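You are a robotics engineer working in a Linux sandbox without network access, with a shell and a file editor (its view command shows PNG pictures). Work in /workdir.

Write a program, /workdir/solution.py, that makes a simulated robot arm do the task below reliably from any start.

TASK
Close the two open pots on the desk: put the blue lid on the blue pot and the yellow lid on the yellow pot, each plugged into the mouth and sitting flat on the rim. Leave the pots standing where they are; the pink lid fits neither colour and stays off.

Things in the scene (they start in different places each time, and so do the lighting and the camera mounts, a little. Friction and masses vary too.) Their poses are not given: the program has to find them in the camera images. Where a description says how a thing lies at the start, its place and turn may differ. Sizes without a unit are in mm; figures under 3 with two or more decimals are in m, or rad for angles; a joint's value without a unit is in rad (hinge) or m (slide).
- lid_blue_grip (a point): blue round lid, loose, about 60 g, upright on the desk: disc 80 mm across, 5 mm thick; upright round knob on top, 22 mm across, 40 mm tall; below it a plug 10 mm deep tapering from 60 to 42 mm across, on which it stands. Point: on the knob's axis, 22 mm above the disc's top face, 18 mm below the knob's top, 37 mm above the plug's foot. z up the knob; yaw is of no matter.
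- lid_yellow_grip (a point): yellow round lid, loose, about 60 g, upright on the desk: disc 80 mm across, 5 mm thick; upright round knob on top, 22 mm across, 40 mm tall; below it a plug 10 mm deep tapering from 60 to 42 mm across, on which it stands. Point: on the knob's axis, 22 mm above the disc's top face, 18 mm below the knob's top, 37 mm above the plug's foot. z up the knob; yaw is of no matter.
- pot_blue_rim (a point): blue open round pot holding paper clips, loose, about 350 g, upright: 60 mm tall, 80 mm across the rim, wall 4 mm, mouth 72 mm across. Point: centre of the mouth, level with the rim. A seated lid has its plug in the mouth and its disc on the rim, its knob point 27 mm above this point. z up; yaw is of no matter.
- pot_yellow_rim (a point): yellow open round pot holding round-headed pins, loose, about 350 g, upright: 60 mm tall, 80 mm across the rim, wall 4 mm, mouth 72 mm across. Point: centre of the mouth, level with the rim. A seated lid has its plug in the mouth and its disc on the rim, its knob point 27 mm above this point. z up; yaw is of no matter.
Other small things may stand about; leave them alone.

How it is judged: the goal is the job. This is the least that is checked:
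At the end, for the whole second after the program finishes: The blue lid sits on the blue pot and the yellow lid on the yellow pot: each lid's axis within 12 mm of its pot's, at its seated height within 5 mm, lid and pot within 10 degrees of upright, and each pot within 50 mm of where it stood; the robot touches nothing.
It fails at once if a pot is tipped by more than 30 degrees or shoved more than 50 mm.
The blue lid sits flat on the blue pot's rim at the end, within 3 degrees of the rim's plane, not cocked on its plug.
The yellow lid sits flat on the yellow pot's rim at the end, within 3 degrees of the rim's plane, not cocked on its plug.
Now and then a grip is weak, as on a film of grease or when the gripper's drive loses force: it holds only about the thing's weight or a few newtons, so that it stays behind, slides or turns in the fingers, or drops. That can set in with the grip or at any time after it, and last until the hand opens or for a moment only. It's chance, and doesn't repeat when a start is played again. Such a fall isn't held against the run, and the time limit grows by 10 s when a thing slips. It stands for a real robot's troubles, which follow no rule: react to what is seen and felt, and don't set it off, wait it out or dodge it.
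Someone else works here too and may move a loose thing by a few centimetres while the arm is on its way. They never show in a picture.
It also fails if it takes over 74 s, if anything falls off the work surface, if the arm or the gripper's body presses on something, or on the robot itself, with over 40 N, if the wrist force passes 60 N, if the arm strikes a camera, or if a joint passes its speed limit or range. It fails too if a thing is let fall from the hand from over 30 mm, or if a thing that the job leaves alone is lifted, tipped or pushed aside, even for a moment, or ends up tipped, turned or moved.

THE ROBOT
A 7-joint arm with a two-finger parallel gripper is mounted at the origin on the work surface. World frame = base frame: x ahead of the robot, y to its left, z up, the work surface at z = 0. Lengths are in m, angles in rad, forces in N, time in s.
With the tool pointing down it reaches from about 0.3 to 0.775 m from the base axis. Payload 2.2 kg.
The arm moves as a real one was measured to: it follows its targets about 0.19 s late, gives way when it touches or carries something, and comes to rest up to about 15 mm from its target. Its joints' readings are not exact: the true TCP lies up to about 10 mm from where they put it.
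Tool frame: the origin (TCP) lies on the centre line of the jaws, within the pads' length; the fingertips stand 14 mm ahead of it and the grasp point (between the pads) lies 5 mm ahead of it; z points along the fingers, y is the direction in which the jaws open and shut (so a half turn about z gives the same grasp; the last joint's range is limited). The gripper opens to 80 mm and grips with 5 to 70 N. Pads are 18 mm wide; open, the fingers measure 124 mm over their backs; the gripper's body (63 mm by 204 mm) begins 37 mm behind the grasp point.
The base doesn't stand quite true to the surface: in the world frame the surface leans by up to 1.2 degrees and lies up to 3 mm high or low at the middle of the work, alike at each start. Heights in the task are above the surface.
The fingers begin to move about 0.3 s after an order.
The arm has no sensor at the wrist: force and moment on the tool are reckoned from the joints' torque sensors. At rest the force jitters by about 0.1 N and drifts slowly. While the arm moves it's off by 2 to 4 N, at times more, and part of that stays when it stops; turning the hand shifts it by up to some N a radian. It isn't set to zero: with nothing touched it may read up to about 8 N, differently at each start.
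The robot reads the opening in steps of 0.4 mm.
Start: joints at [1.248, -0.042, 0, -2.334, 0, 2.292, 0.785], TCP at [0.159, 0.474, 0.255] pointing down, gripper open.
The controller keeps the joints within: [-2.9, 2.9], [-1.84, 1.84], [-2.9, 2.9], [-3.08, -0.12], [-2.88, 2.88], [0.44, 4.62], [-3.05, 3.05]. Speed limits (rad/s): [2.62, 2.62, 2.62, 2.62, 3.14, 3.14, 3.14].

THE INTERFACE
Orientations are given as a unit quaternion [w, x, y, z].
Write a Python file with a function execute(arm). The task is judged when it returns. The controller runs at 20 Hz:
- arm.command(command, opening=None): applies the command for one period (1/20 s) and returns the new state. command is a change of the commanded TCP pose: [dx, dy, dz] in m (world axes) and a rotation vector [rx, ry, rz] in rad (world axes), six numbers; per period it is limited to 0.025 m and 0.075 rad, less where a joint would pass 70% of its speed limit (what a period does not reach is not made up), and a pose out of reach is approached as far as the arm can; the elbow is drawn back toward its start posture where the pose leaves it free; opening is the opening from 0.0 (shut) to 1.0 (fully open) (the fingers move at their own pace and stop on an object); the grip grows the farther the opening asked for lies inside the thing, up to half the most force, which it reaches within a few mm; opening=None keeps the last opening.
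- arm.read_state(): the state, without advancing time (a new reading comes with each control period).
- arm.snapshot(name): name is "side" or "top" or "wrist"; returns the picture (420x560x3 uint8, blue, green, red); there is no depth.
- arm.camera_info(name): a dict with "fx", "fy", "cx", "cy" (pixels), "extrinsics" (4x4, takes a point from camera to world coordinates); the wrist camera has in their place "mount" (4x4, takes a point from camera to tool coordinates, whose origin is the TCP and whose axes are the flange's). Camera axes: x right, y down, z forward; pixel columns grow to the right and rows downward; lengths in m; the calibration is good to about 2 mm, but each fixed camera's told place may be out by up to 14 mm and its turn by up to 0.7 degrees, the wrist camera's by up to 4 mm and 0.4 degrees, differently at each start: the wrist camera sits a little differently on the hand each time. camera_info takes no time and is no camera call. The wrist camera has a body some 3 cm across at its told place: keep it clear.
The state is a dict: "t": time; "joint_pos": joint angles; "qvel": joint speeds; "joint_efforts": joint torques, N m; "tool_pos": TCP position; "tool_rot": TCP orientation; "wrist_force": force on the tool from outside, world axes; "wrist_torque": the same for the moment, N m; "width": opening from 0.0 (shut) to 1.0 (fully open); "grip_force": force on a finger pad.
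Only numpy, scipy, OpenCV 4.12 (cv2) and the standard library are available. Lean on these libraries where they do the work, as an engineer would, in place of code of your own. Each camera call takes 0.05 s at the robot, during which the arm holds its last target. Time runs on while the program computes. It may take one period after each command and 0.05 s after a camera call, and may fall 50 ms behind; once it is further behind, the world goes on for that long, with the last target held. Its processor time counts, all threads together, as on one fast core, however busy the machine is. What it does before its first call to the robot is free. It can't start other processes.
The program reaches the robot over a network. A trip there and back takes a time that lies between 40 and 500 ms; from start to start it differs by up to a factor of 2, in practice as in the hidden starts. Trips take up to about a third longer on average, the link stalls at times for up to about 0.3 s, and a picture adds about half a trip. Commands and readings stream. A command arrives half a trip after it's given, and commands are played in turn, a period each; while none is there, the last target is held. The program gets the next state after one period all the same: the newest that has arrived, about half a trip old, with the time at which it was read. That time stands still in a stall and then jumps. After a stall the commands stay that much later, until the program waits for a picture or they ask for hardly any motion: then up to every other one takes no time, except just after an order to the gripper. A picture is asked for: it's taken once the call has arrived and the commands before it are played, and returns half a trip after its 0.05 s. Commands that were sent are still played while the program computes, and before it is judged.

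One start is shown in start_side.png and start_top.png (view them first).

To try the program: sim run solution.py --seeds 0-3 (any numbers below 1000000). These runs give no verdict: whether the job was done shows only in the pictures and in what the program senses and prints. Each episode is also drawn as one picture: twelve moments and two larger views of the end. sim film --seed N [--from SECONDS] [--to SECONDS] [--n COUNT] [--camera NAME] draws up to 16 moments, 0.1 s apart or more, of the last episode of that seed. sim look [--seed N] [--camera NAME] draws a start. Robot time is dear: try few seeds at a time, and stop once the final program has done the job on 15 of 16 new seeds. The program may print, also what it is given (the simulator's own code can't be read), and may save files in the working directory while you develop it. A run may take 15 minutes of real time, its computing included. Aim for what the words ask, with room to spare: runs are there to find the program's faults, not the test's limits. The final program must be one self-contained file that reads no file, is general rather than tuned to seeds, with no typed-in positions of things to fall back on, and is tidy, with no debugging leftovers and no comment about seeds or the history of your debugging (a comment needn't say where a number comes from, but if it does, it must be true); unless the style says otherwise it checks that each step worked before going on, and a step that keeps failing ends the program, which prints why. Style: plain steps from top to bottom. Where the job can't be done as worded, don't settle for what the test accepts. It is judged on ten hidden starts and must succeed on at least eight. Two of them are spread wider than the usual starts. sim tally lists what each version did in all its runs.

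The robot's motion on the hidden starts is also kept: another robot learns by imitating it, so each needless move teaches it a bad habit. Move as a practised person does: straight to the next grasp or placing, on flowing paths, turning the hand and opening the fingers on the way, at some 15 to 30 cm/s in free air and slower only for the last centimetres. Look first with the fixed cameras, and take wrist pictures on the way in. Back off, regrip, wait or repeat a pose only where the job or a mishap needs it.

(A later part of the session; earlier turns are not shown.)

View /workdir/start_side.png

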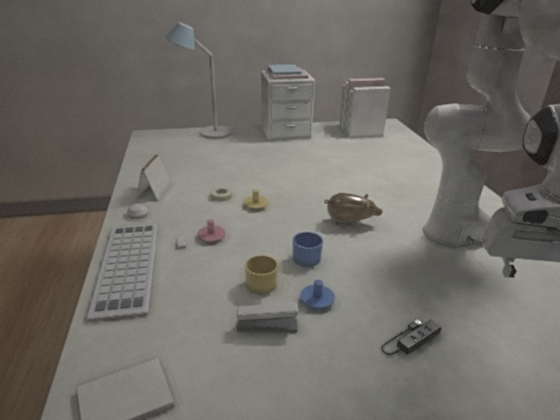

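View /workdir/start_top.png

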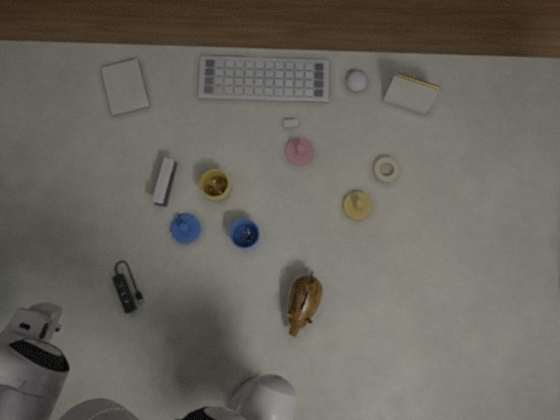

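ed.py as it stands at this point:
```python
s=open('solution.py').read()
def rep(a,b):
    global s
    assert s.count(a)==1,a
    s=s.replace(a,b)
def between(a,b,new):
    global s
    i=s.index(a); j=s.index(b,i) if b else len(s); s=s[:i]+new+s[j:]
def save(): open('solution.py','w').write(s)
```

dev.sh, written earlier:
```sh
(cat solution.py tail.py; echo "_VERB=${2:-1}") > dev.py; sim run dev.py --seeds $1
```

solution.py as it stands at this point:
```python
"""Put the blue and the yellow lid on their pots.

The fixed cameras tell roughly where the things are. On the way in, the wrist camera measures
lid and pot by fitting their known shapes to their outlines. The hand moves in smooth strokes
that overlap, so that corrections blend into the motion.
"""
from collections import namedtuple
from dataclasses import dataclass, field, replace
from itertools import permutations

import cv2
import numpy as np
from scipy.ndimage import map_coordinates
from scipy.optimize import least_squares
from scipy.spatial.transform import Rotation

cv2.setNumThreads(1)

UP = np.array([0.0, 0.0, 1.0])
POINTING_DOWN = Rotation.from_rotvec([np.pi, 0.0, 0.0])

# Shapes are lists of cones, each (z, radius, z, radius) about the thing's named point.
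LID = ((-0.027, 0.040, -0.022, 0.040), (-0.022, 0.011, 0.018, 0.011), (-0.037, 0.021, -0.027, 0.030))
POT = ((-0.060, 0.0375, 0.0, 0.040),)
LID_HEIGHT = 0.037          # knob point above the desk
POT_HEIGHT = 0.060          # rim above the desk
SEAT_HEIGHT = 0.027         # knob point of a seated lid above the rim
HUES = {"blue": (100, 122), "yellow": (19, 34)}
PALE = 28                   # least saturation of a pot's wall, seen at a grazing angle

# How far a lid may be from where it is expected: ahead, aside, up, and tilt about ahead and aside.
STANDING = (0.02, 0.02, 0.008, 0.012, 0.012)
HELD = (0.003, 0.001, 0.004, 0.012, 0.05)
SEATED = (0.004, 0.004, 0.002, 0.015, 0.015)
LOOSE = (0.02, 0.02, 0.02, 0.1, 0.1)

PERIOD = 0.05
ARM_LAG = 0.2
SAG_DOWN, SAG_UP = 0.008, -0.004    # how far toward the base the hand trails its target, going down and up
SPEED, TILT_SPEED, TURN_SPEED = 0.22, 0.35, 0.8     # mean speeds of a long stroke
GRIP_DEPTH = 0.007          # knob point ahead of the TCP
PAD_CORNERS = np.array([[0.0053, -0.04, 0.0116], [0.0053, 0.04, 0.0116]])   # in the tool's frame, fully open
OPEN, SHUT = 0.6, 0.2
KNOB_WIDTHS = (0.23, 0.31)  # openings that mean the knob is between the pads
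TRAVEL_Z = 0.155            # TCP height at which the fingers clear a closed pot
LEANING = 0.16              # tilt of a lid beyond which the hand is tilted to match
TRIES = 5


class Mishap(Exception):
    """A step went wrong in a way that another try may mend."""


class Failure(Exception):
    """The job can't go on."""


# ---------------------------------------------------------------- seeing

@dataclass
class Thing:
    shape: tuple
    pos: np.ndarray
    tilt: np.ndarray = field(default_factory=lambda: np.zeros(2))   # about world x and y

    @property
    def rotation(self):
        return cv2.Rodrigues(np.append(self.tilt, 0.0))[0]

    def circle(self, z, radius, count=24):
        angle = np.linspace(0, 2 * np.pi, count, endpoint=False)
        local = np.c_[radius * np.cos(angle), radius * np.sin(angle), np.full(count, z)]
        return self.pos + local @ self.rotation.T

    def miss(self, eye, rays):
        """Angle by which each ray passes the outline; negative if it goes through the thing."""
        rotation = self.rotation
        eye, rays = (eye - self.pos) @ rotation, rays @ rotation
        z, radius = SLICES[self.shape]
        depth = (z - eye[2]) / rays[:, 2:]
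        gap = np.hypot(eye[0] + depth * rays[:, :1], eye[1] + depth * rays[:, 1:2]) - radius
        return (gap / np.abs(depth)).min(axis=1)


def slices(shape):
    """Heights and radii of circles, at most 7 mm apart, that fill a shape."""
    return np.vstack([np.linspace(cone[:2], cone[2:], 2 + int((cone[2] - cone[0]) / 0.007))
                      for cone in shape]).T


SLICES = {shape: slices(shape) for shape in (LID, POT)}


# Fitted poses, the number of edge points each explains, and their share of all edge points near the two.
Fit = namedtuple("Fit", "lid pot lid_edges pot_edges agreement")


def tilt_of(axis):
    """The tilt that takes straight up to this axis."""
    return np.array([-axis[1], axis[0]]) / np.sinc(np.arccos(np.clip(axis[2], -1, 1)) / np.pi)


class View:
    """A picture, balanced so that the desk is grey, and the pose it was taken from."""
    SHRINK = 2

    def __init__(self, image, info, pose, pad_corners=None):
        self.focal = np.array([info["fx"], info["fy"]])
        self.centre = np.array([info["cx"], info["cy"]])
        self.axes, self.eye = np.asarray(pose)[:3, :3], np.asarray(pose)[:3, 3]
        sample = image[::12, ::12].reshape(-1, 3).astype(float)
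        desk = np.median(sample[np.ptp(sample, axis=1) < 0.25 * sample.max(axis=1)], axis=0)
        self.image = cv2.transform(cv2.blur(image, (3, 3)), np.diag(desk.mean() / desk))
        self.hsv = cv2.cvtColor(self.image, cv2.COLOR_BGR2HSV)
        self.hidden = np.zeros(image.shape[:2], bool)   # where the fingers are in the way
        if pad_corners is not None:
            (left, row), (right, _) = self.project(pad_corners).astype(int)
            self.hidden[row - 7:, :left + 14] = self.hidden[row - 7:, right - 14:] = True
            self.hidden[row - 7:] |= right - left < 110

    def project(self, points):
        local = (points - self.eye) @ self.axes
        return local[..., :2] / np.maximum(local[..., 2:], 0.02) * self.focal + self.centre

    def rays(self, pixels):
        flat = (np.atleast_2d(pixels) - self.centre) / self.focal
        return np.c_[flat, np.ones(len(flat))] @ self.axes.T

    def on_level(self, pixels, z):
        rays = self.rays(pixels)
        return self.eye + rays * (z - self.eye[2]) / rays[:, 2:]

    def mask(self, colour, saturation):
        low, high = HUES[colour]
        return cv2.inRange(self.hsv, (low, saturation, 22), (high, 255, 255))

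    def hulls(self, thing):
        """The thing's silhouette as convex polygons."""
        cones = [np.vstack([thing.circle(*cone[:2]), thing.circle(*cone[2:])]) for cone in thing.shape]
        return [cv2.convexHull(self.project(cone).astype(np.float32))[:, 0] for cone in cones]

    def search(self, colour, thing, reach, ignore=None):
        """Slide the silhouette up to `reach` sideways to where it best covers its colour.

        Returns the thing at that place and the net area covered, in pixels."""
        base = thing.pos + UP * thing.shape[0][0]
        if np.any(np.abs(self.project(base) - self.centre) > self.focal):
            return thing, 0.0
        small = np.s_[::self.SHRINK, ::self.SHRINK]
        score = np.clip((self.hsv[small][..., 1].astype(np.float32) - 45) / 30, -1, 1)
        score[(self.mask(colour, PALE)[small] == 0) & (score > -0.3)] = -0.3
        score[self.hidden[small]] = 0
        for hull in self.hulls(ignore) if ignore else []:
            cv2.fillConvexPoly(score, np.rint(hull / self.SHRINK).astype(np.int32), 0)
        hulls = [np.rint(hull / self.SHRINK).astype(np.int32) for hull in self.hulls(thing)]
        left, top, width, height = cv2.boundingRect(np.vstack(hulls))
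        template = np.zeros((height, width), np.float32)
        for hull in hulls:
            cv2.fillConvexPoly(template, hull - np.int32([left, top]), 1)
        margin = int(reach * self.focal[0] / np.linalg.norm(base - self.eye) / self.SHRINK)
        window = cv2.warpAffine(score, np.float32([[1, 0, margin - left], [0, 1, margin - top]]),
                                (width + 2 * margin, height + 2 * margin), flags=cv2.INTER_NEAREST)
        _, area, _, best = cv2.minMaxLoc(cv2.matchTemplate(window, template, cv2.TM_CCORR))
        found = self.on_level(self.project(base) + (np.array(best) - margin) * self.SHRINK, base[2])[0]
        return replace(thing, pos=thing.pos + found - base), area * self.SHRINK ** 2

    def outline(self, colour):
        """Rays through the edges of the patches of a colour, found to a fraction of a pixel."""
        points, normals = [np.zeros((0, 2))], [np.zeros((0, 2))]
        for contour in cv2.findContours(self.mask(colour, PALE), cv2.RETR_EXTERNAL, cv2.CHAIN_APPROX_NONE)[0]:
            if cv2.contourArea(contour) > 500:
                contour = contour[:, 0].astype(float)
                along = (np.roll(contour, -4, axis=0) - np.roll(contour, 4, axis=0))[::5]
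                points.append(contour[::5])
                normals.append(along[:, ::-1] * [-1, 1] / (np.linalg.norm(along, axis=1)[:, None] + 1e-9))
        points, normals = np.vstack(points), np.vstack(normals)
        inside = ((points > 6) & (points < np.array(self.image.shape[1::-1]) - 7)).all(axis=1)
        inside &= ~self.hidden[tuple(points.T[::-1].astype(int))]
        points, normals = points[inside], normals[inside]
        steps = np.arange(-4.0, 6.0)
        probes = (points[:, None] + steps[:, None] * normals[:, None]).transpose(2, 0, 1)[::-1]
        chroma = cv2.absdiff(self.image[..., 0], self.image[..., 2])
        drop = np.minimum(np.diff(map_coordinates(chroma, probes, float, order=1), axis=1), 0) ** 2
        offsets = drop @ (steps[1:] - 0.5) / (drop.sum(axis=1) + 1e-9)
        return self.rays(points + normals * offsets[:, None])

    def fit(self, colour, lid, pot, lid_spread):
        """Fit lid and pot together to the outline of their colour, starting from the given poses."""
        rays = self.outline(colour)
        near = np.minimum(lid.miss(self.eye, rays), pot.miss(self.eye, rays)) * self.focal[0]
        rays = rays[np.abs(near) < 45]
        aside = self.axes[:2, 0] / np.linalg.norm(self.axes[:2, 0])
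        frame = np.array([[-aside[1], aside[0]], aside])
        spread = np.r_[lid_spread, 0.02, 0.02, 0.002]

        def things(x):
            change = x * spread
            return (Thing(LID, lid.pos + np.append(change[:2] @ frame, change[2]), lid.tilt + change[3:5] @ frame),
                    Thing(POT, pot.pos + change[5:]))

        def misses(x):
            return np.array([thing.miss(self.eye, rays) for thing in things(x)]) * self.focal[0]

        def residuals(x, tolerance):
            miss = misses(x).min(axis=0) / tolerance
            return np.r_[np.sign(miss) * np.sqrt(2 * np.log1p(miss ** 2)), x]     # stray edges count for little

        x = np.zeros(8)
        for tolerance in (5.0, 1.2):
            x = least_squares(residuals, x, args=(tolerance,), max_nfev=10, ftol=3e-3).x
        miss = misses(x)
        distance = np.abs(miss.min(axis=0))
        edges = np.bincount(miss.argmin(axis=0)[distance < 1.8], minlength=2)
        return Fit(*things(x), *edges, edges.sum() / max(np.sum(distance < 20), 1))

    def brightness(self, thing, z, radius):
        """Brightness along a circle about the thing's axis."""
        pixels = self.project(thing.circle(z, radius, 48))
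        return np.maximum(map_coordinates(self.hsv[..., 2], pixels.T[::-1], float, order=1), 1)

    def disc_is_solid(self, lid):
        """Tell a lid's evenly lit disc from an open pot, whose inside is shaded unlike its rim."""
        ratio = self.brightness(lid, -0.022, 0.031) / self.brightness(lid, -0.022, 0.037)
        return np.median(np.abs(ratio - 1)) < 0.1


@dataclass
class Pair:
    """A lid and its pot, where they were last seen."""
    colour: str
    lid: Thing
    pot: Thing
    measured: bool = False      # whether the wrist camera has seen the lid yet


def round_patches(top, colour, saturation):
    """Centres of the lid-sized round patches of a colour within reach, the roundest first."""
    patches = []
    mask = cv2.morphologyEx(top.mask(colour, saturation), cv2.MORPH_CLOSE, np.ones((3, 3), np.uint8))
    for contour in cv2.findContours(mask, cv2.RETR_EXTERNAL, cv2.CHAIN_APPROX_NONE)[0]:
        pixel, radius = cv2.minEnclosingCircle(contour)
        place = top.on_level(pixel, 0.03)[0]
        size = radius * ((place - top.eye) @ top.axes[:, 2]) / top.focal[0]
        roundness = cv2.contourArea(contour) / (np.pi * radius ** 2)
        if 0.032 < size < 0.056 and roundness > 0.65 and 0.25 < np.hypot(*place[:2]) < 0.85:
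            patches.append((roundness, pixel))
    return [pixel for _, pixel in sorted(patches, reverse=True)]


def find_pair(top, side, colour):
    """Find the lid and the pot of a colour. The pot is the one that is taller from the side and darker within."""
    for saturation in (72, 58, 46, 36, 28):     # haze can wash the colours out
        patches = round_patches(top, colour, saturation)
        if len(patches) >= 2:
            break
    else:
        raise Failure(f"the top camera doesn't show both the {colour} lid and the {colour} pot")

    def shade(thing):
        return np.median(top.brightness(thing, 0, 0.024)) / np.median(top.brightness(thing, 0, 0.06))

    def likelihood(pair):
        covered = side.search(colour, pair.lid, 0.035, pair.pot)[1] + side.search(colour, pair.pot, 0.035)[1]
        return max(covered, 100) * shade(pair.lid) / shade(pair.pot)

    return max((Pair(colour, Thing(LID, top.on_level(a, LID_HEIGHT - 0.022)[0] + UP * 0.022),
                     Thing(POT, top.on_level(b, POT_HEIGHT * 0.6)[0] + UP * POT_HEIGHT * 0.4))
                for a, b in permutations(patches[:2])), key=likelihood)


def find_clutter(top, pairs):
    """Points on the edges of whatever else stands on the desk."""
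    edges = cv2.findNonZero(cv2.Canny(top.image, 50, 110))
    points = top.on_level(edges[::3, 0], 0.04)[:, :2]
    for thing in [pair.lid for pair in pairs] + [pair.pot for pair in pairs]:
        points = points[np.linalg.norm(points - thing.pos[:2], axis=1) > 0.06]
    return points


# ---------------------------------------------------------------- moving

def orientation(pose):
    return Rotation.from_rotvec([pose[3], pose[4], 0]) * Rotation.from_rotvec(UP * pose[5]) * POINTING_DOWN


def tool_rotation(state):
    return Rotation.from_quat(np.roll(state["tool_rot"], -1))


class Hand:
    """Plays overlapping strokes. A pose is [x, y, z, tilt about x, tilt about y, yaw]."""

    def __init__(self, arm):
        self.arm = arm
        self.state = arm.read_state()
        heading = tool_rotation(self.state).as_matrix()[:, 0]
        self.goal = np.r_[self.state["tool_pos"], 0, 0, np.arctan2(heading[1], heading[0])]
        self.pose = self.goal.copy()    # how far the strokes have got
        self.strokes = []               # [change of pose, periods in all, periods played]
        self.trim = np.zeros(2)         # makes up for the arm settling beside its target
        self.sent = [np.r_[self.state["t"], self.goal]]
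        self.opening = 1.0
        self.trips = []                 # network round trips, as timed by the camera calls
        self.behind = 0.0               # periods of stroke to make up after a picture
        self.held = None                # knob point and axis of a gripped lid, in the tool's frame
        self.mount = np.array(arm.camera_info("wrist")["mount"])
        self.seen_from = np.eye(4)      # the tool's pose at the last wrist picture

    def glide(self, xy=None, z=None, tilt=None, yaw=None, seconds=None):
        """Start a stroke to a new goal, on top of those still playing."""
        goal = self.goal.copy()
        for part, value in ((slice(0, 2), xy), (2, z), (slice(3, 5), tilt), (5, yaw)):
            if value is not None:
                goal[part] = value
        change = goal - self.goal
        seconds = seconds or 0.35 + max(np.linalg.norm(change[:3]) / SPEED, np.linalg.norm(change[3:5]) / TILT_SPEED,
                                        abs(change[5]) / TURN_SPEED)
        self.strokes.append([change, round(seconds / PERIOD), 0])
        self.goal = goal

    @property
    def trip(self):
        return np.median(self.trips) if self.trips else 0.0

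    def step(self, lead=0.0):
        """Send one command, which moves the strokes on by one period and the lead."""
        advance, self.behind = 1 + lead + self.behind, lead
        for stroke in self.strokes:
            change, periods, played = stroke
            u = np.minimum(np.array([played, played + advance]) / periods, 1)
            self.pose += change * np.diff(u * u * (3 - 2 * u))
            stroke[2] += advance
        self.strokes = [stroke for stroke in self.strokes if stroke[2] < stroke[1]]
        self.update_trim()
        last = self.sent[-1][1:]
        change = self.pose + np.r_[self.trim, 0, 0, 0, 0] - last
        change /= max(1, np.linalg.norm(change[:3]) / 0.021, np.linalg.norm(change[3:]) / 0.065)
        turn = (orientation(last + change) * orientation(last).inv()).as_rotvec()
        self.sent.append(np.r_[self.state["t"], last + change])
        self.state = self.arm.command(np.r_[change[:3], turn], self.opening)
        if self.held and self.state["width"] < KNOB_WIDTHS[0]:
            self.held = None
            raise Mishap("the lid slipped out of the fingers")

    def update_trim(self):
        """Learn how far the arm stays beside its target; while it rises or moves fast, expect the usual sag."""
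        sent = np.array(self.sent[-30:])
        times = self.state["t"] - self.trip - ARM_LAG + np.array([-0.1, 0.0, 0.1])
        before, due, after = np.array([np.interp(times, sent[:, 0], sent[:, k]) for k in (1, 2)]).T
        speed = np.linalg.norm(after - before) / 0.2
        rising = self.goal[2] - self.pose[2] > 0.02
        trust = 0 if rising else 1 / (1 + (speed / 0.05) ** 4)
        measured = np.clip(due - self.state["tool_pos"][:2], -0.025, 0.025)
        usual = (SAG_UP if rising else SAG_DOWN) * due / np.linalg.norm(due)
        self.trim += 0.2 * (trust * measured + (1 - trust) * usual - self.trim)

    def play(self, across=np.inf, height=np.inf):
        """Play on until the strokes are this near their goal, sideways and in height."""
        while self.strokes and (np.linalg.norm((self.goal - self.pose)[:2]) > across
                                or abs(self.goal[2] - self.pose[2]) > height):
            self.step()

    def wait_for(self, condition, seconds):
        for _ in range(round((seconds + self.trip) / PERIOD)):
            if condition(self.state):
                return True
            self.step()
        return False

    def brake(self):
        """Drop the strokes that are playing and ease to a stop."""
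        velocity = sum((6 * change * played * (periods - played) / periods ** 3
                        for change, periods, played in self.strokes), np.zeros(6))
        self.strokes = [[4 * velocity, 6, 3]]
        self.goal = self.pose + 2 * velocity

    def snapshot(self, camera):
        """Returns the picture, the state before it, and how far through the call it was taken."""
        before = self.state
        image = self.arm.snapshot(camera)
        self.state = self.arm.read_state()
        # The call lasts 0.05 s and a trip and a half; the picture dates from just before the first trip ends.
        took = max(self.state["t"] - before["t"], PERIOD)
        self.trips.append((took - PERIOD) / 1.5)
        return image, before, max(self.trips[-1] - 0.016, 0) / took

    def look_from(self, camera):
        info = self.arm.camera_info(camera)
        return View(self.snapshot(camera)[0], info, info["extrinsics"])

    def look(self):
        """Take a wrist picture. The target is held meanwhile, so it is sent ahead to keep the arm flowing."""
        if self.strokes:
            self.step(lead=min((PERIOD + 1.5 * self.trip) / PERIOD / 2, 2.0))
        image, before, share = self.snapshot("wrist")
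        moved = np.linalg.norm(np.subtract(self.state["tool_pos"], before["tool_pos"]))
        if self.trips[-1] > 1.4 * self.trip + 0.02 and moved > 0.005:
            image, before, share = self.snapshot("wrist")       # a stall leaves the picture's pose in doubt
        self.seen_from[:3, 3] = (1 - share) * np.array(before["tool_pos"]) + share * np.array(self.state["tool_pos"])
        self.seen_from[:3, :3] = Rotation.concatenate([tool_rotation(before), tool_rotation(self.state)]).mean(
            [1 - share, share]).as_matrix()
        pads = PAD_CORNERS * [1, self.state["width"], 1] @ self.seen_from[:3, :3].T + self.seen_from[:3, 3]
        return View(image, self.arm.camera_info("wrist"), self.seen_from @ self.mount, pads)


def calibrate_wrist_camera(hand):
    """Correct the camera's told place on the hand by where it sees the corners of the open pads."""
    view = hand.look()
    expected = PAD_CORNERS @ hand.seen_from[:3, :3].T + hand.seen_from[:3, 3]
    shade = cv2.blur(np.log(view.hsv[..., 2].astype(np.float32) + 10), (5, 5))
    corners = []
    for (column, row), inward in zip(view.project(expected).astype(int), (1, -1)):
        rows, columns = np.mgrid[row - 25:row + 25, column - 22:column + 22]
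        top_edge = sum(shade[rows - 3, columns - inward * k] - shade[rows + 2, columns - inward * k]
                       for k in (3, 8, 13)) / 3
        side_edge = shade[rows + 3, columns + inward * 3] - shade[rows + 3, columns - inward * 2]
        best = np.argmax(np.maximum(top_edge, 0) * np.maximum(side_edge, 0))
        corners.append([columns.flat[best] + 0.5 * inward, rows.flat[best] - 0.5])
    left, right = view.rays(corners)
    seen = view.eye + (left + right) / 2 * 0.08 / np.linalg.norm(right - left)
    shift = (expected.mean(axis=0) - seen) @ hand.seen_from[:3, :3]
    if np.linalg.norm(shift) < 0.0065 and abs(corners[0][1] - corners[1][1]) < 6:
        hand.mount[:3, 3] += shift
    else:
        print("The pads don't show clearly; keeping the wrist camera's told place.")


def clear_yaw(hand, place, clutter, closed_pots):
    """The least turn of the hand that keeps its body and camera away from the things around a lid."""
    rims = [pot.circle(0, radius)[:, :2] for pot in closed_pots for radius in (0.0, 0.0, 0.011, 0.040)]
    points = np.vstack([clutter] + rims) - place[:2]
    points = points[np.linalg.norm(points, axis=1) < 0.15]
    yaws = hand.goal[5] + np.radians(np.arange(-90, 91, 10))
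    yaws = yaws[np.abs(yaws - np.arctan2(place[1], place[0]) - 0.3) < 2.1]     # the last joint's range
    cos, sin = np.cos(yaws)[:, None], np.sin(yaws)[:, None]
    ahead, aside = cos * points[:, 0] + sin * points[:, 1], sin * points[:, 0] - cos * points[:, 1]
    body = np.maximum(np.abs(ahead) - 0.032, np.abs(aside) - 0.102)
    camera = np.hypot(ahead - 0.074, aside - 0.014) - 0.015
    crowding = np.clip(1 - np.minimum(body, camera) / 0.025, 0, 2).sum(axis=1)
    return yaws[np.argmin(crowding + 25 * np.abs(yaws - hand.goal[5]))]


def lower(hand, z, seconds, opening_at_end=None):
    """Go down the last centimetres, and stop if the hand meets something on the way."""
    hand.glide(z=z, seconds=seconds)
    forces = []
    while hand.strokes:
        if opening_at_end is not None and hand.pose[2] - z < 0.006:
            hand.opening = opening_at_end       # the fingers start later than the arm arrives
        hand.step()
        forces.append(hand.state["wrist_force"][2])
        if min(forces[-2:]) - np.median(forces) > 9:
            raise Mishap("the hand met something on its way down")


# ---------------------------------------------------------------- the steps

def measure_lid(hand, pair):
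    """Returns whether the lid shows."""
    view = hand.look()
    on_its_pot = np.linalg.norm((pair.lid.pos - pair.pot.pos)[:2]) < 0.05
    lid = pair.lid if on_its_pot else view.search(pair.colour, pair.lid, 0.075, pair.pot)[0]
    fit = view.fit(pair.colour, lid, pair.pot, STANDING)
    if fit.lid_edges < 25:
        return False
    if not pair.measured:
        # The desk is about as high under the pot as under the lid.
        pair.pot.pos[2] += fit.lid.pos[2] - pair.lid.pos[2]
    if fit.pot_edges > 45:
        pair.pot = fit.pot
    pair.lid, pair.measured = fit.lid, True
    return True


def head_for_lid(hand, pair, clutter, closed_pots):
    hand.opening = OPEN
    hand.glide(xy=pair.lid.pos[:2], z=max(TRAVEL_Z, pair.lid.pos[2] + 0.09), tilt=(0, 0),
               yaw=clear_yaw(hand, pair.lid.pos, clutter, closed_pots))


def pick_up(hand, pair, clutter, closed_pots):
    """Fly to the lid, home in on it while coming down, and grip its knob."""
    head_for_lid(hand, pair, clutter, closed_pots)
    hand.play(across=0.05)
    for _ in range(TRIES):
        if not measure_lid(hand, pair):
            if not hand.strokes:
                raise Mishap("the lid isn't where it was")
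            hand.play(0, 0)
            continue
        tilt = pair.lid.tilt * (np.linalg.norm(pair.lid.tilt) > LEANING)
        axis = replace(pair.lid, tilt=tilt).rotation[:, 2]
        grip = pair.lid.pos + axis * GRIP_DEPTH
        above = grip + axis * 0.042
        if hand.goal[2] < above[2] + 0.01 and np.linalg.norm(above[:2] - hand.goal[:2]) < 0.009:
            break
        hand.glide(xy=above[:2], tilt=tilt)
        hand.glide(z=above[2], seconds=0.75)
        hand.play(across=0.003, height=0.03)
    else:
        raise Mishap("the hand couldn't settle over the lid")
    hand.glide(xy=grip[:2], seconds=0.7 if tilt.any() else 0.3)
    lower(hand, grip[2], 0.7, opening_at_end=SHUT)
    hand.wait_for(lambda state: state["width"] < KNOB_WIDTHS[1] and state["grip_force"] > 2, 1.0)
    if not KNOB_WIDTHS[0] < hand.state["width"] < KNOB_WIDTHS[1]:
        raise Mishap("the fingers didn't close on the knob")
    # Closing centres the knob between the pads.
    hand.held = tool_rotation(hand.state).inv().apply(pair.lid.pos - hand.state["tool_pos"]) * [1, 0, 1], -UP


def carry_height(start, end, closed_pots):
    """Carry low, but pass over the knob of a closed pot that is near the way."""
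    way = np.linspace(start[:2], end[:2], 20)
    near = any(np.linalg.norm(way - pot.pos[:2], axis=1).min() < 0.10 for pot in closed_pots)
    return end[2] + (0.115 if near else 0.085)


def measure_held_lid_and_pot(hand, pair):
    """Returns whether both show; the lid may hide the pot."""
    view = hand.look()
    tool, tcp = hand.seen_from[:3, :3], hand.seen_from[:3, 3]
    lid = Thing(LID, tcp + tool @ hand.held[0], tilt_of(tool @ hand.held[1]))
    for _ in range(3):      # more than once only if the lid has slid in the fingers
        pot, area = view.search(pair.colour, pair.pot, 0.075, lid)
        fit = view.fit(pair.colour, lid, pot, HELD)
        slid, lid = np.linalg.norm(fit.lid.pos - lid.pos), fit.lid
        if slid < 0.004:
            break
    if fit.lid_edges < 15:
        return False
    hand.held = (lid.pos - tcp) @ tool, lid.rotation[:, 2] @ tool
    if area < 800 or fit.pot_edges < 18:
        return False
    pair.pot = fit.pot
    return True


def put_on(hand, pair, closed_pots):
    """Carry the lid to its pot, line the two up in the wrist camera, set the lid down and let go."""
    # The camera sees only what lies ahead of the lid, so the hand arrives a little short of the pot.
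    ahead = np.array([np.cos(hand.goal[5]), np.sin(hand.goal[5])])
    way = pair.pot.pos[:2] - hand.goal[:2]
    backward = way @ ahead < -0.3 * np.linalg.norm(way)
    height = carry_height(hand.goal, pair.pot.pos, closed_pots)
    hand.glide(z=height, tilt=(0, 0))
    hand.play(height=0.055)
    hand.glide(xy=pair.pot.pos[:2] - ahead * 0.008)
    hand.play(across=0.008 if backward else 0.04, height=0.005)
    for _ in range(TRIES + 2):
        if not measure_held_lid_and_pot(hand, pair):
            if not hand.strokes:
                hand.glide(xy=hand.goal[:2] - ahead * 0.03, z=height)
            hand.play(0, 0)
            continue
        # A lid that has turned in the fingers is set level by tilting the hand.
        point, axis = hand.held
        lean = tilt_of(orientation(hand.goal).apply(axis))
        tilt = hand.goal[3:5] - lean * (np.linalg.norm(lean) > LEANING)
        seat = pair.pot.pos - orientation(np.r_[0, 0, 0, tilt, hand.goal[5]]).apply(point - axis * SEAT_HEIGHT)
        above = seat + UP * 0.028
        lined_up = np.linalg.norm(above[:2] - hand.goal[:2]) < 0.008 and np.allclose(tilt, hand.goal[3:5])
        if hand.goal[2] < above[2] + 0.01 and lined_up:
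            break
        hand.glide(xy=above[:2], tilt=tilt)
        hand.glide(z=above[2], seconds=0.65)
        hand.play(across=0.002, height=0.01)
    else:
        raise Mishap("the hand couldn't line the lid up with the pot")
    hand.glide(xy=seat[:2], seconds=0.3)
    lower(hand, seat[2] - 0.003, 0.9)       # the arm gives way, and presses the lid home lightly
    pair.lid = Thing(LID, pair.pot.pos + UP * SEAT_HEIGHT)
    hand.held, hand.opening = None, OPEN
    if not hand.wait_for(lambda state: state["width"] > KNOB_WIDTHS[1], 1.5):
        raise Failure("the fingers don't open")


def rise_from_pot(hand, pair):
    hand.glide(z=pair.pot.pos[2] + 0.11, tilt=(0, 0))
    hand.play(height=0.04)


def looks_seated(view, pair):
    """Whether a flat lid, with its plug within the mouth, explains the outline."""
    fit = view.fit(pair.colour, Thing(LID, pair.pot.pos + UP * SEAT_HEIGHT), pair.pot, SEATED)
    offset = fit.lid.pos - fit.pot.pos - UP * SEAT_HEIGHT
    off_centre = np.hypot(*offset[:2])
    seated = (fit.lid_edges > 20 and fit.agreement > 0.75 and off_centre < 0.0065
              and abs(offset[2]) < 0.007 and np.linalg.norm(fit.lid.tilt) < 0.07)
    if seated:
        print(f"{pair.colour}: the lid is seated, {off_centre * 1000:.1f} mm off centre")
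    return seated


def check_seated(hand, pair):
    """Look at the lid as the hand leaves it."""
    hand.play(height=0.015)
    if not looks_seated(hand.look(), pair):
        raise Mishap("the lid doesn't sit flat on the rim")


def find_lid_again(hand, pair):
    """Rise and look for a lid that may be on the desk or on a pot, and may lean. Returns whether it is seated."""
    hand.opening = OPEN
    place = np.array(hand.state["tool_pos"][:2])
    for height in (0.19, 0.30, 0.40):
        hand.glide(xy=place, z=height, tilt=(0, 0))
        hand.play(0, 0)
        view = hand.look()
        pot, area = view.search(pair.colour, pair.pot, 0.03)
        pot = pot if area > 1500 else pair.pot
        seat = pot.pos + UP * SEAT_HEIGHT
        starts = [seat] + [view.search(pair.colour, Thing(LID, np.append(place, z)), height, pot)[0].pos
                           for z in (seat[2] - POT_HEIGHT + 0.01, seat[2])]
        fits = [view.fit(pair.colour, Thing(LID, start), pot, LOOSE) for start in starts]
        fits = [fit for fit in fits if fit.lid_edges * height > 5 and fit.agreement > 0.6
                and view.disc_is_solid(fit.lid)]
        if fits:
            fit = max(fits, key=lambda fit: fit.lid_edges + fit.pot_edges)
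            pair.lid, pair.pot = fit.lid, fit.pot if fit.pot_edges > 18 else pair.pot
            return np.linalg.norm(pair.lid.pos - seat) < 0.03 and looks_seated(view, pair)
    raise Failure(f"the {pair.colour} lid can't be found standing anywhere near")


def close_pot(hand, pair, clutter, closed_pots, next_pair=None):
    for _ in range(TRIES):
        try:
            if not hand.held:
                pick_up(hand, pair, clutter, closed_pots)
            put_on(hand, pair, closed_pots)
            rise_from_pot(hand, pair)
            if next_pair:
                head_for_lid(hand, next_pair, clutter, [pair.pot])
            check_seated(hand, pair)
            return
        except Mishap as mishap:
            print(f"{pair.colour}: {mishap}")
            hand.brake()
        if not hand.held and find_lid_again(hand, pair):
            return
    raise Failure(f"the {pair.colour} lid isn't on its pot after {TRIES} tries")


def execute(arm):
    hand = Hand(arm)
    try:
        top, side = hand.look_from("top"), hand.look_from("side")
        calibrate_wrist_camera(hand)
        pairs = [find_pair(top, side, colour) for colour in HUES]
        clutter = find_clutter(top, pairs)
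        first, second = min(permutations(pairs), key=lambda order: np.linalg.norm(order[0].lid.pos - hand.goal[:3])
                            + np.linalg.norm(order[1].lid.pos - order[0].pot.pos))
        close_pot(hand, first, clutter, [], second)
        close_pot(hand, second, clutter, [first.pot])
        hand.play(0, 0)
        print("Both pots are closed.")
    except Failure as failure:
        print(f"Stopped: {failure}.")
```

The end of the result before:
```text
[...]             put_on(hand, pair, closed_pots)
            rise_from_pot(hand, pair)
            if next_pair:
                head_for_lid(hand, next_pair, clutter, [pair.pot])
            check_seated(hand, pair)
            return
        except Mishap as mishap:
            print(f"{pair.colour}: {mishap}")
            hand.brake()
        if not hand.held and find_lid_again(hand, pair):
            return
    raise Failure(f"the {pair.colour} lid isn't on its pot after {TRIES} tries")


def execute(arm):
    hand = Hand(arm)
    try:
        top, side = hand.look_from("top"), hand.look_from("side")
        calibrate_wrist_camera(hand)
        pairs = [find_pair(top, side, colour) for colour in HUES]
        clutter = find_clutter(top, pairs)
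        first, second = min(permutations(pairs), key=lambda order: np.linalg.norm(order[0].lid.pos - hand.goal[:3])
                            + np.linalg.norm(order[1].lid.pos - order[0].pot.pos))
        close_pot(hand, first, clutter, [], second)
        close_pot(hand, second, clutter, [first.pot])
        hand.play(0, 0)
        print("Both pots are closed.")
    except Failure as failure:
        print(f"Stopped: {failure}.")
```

```bash
cd /workdir; python3 - <<'E'
from ed import *
rep('''    hand.play(height=0.015)
''','''    hand.wait_for(lambda state: state["tool_pos"][2] > pair.pot.pos[2] + 0.045, 1.0)
''')
rep('''    rims = [pot.circle(0, radius)[:, :2] for pot in closed_pots for radius in (0.0, 0.0, 0.011, 0.040)]
    points = np.vstack([clutter] + rims) - place[:2]
''','''    # A closed pot's knob stands highest, so it gets the most points.
    rings = [pot.circle(0, radius, count)[:, :2] for pot in closed_pots for radius, count in ((0.011, 72), (0.04, 24))]
    points = np.vstack([clutter] + rings) - place[:2]
''')
rep("yaws = yaws[np.abs(yaws - np.arctan2(place[1], place[0]) - 0.3) < 2.1]     # the last joint's range",
    "yaws = yaws[(yaws > -1.1) & (yaws < 2.7)]       # keeps the last joint in range all over the desk")
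rep("|= right - left < 110","|= right - left < 110        # a gripped knob fills the gap")
rep("SLICES = {shape: slices(shape) for shape in (LID, POT)}\n\n\n","SLICES = {shape: slices(shape) for shape in (LID, POT)}\n\n")
rep("# Shapes are lists of cones","# Shapes are made of cones")
save()
E
sim run solution.py --seeds 100-107
cat > ends.py <<'E'
import cv2,glob,sys,os,numpy as np
o=[]
for s in map(int,sys.argv[1:]):
    f=max(glob.glob(f'pics/film_*_{s}.png'),key=os.path.getmtime); im=cv2.imread(f)
    a=im[675:,:600]; b=im[675:,600:]; c=cv2.resize(im[450+60:675-15,900+10:900+210],(600,450),interpolation=cv2.INTER_CUBIC)
    r=cv2.convertScaleAbs(cv2.resize(np.hstack([c,a]),None,fx=.8,fy=.8,interpolation=cv2.INTER_AREA),alpha=1.3); cv2.putText(r,str(s),(5,25),0,.8,(0,0,255),2); o.append(r)
cv2.imwrite('m.png',np.vstack([np.hstack(o[i:i+2]) for i in range(0,len(o),2)]))
E
python3 ends.py $(seq 100 107)
```

View /workdir/m.png

```text
seed 100: ran (18.4 s)
  peaks (forces smoothed over 0.04 s; joint_speed as a share of its limit): {'wrist_N': 3.74, 'joint_speed': 0.34}
  printed:
    yellow: the lid is seated, 0.6 mm off centre
    blue: the lid is seated, 1.4 mm off centre
    Both pots are closed.
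seed 101: ran (17.64 s)
  peaks (forces smoothed over 0.04 s; joint_speed as a share of its limit): {'wrist_N': 4.59, 'joint_speed': 0.34}
  printed:
    yellow: the lid is seated, 1.4 mm off centre
    blue: the lid is seated, 1.7 mm off centre
    Both pots are closed.
seed 102: ran (17.39 s)
  peaks (forces smoothed over 0.04 s; joint_speed as a share of its limit): {'wrist_N': 4.3, 'joint_speed': 0.21}; upsets: ['lid_blue was moved 26 mm at 2.7 s']
  printed:
    yellow: the lid is seated, 0.8 mm off centre
    blue: the lid is seated, 2.7 mm off centre
    Both pots are closed.
seed 103: ran (19.67 s)
  peaks (forces smoothed over 0.04 s; joint_speed as a share of its limit): {'wrist_N': 4.33, 'joint_speed': 0.22}; upsets: ['lid_blue was moved 18 mm at 1.9 s']
  printed:
    blue: the lid is seated, 1.3 mm off centre
    yellow: the lid is seated, 1.9 mm off centre
    Both pots are closed.
seed 104: ran (16.38 s)
  peaks (forces smoothed over 0.04 s; joint_speed as a share of its limit): {'wrist_N': 5.47, 'joint_speed': 0.34}
  printed:
    yellow: the lid is seated, 2.2 mm off centre
    blue: the lid is seated, 0.4 mm off centre
    Both pots are closed.
seed 105: ran (20.37 s)
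  peaks (forces smoothed over 0.04 s; joint_speed as a share of its limit): {'wrist_N': 4.8, 'joint_speed': 0.27}; upsets: ['lid_blue was moved 29 mm at 2.3 s']
  printed:
    blue: the lid is seated, 1.0 mm off centre
    yellow: the lid is seated, 2.2 mm off centre
    Both pots are closed.
seed 106: ran (18.18 s)
  peaks (forces smoothed over 0.04 s; joint_speed as a share of its limit): {'wrist_N': 5.55, 'joint_speed': 0.29}
  printed:
    yellow: the lid is seated, 0.9 mm off centre
    blue: the lid is seated, 2.0 mm off centre
    Both pots are closed.
seed 107: ran (18.45 s)
  peaks (forces smoothed over 0.04 s; joint_speed as a share of its limit): {'wrist_N': 4.19, 'joint_speed': 0.23}
  printed:
    blue: the lid is seated, 1.5 mm off centre
    yellow: the lid is seated, 0.9 mm off centre
    Both pots are closed.
seed 100 drawn, picture: /workdir/pics/film_27_100.png
seed 101 drawn, picture: /workdir/pics/film_27_101.png
seed 102 drawn, picture: /workdir/pics/film_27_102.png
seed 103 drawn, picture: /workdir/pics/film_27_103.png
seed 104 drawn, picture: /workdir/pics/film_27_104.png
seed 105 drawn, picture: /workdir/pics/film_27_105.png
seed 106 drawn, picture: /workdir/pics/film_27_106.png
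seed 107 drawn, picture: /workdir/pics/film_27_107.png
8 run
```

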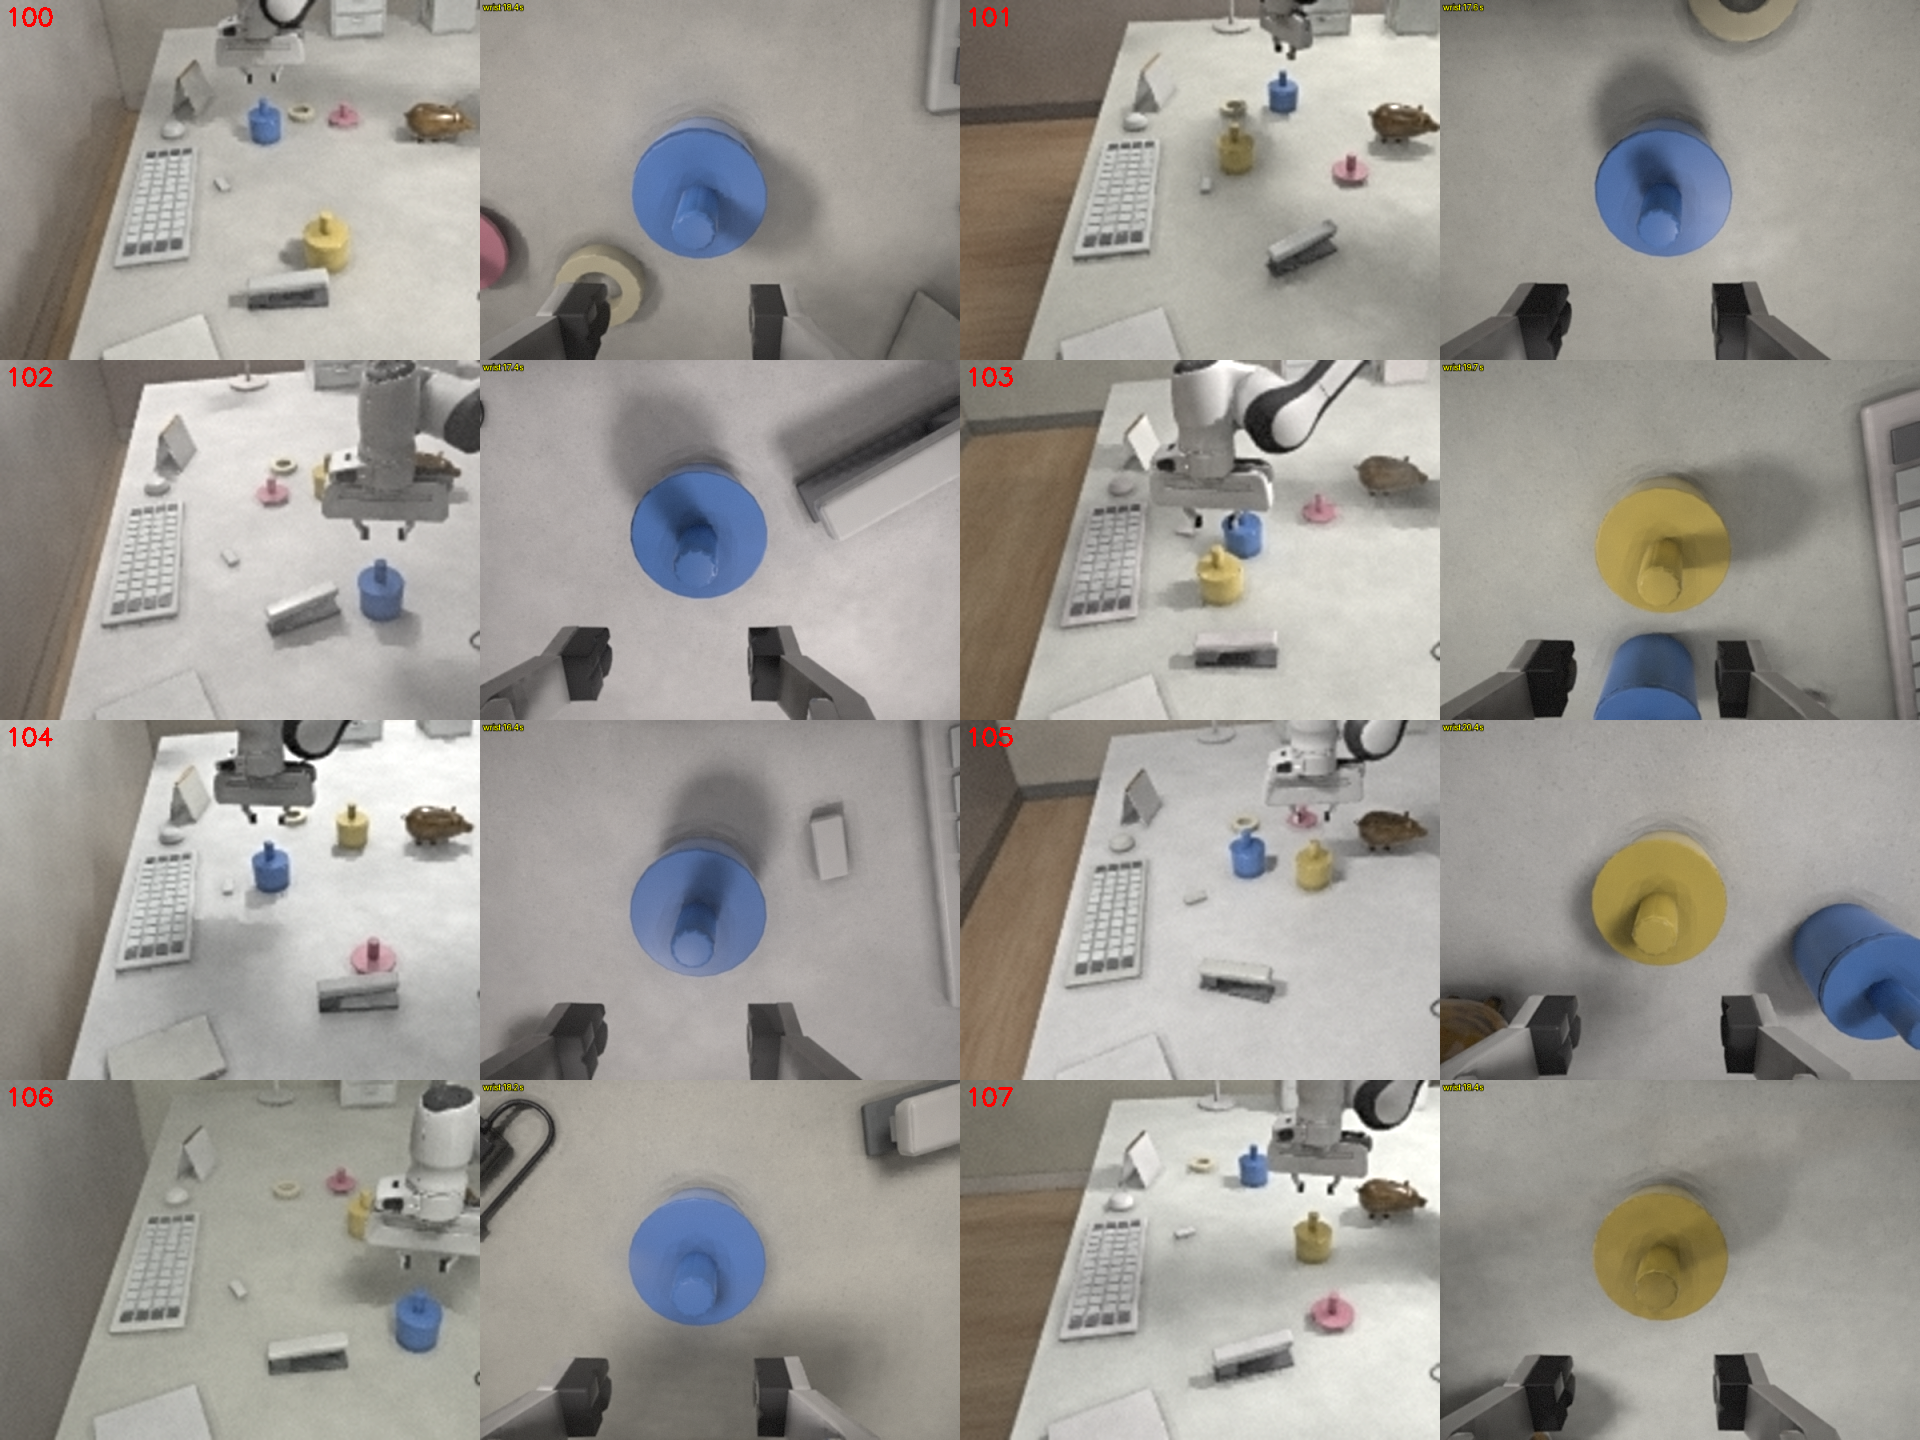

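```bash
cd /workdir; sim run solution.py --seeds 108-115 | grep -v drawn; python3 ends.py $(seq 108 115)
```

View /workdir/m.png

```text
seed 108: ran (19.61 s)
  peaks (forces smoothed over 0.04 s; joint_speed as a share of its limit): {'wrist_N': 5.25, 'joint_speed': 0.4}; upsets: ['lid_blue was moved 27 mm at 3.8 s']
  printed:
    blue: the lid is seated, 0.9 mm off centre
    yellow: the lid is seated, 1.4 mm off centre
    Both pots are closed.
seed 109: ran (17.83 s)
  peaks (forces smoothed over 0.04 s; joint_speed as a share of its limit): {'wrist_N': 3.76, 'joint_speed': 0.22}
  printed:
    blue: the lid is seated, 3.2 mm off centre
    yellow: the lid is seated, 1.5 mm off centre
    Both pots are closed.
seed 110: ran (16.82 s)
  peaks (forces smoothed over 0.04 s; joint_speed as a share of its limit): {'wrist_N': 4.01, 'joint_speed': 0.39}
  printed:
    yellow: the lid is seated, 2.3 mm off centre
    blue: the lid is seated, 1.2 mm off centre
    Both pots are closed.
seed 111: ran (17.01 s)
  peaks (forces smoothed over 0.04 s; joint_speed as a share of its limit): {'wrist_N': 5.21, 'joint_speed': 0.33}
  printed:
    yellow: the lid is seated, 1.8 mm off centre
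    blue: the lid is seated, 0.2 mm off centre
    Both pots are closed.
seed 112: ran (16.17 s)
  peaks (forces smoothed over 0.04 s; joint_speed as a share of its limit): {'wrist_N': 4.1, 'joint_speed': 0.27}
  printed:
    yellow: the lid is seated, 2.1 mm off centre
    blue: the lid is seated, 1.3 mm off centre
    Both pots are closed.
seed 113: ran (18.08 s)
  peaks (forces smoothed over 0.04 s; joint_speed as a share of its limit): {'wrist_N': 4.28, 'joint_speed': 0.28}
  printed:
    blue: the lid is seated, 1.6 mm off centre
    yellow: the lid is seated, 2.5 mm off centre
    Both pots are closed.
seed 114: ran (18.08 s)
  peaks (forces smoothed over 0.04 s; joint_speed as a share of its limit): {'wrist_N': 4.24, 'joint_speed': 0.39}
  printed:
    yellow: the lid is seated, 2.6 mm off centre
    blue: the lid is seated, 2.6 mm off centre
    Both pots are closed.
seed 115: ran (18.77 s)
  peaks (forces smoothed over 0.04 s; joint_speed as a share of its limit): {'wrist_N': 4.77, 'joint_speed': 0.24}
  printed:
    yellow: the lid is seated, 1.2 mm off centre
    blue: the lid is seated, 0.7 mm off centre
    Both pots are closed.
8 run
```

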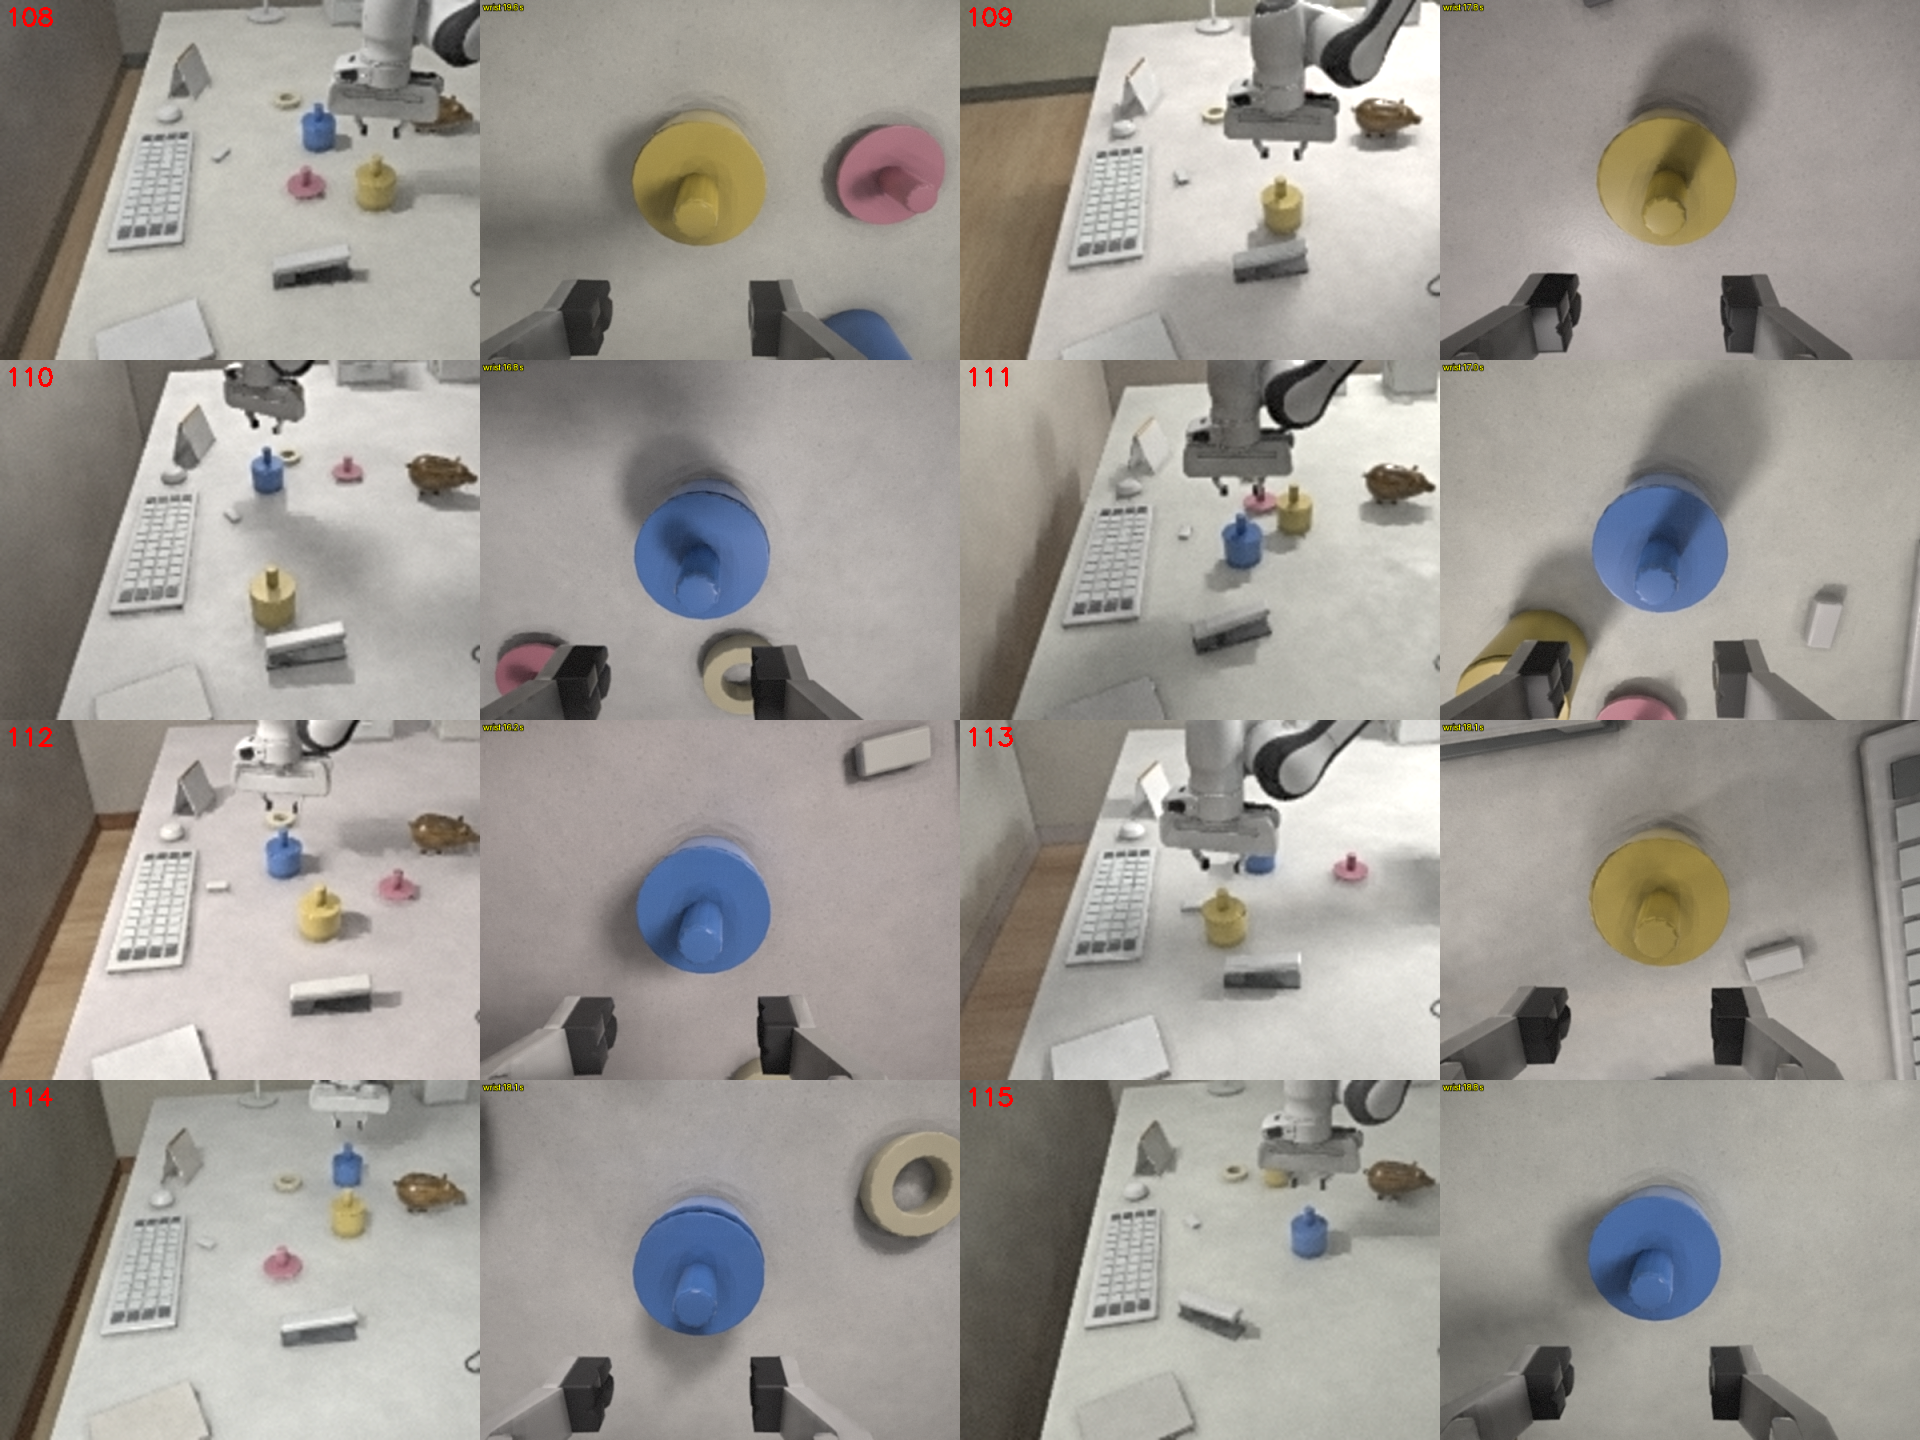

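```bash
cd /workdir; sim tally | tail -30; mkdir -p dev; mv probe*.py cal.py t?.py tail.py fault.py dev.py devf.py dev.sh ed.py err.py ends.py plot.py show.py m.png m2.png d dev/; rm -rf __pycache__; ls; grep -n -i -E "seed|open\(|debug" solution.py
```

```text
version 1, probe.py: 2 runs, on seeds 0-1; peak wrist force 1 N, highest fall 0 mm, largest shift of a thing to be left alone 0 mm
version 2, probe2.py: 1 runs, on seeds 0; peak wrist force 1 N, highest fall 0 mm, largest shift of a thing to be left alone 0 mm
version 3, dev.py: 3 runs, on seeds 0-2; peak wrist force 5 N, highest fall 8 mm, largest shift of a thing to be left alone 0 mm
version 4, dev.py: 4 runs, on seeds 0-3; peak wrist force 6 N, highest fall 0 mm, largest shift of a thing to be left alone 0 mm
version 5, dev.py: 4 runs, on seeds 4-7; peak wrist force 9 N, highest fall 0 mm, largest shift of a thing to be left alone 0 mm
version 6, devf.py: 1 runs, on seeds 8; peak wrist force 8 N, highest fall 77 mm, largest shift of a thing to be left alone 0 mm
version 7, devf.py: 1 runs, on seeds 9; peak wrist force 6 N, highest fall 69 mm, largest shift of a thing to be left alone 1 mm
version 8, devf.py: 1 runs, on seeds 10; peak wrist force 5 N, highest fall 0 mm, largest shift of a thing to be left alone 5 mm
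version 9, devf.py: 1 runs, on seeds 11; peak wrist force 8 N, highest fall 0 mm, largest shift of a thing to be left alone 2 mm
version 10, devf.py: 1 runs, on seeds 12; peak wrist force 6 N, highest fall 65 mm, largest shift of a thing to be left alone 0 mm
version 11, solution.py as it stands: 16 runs, on seeds 100-115; peak wrist force 6 N, highest fall 0 mm, largest shift of a thing to be left alone 0 mm
dev
pics
solution.py
start_side.png
start_top.png
```

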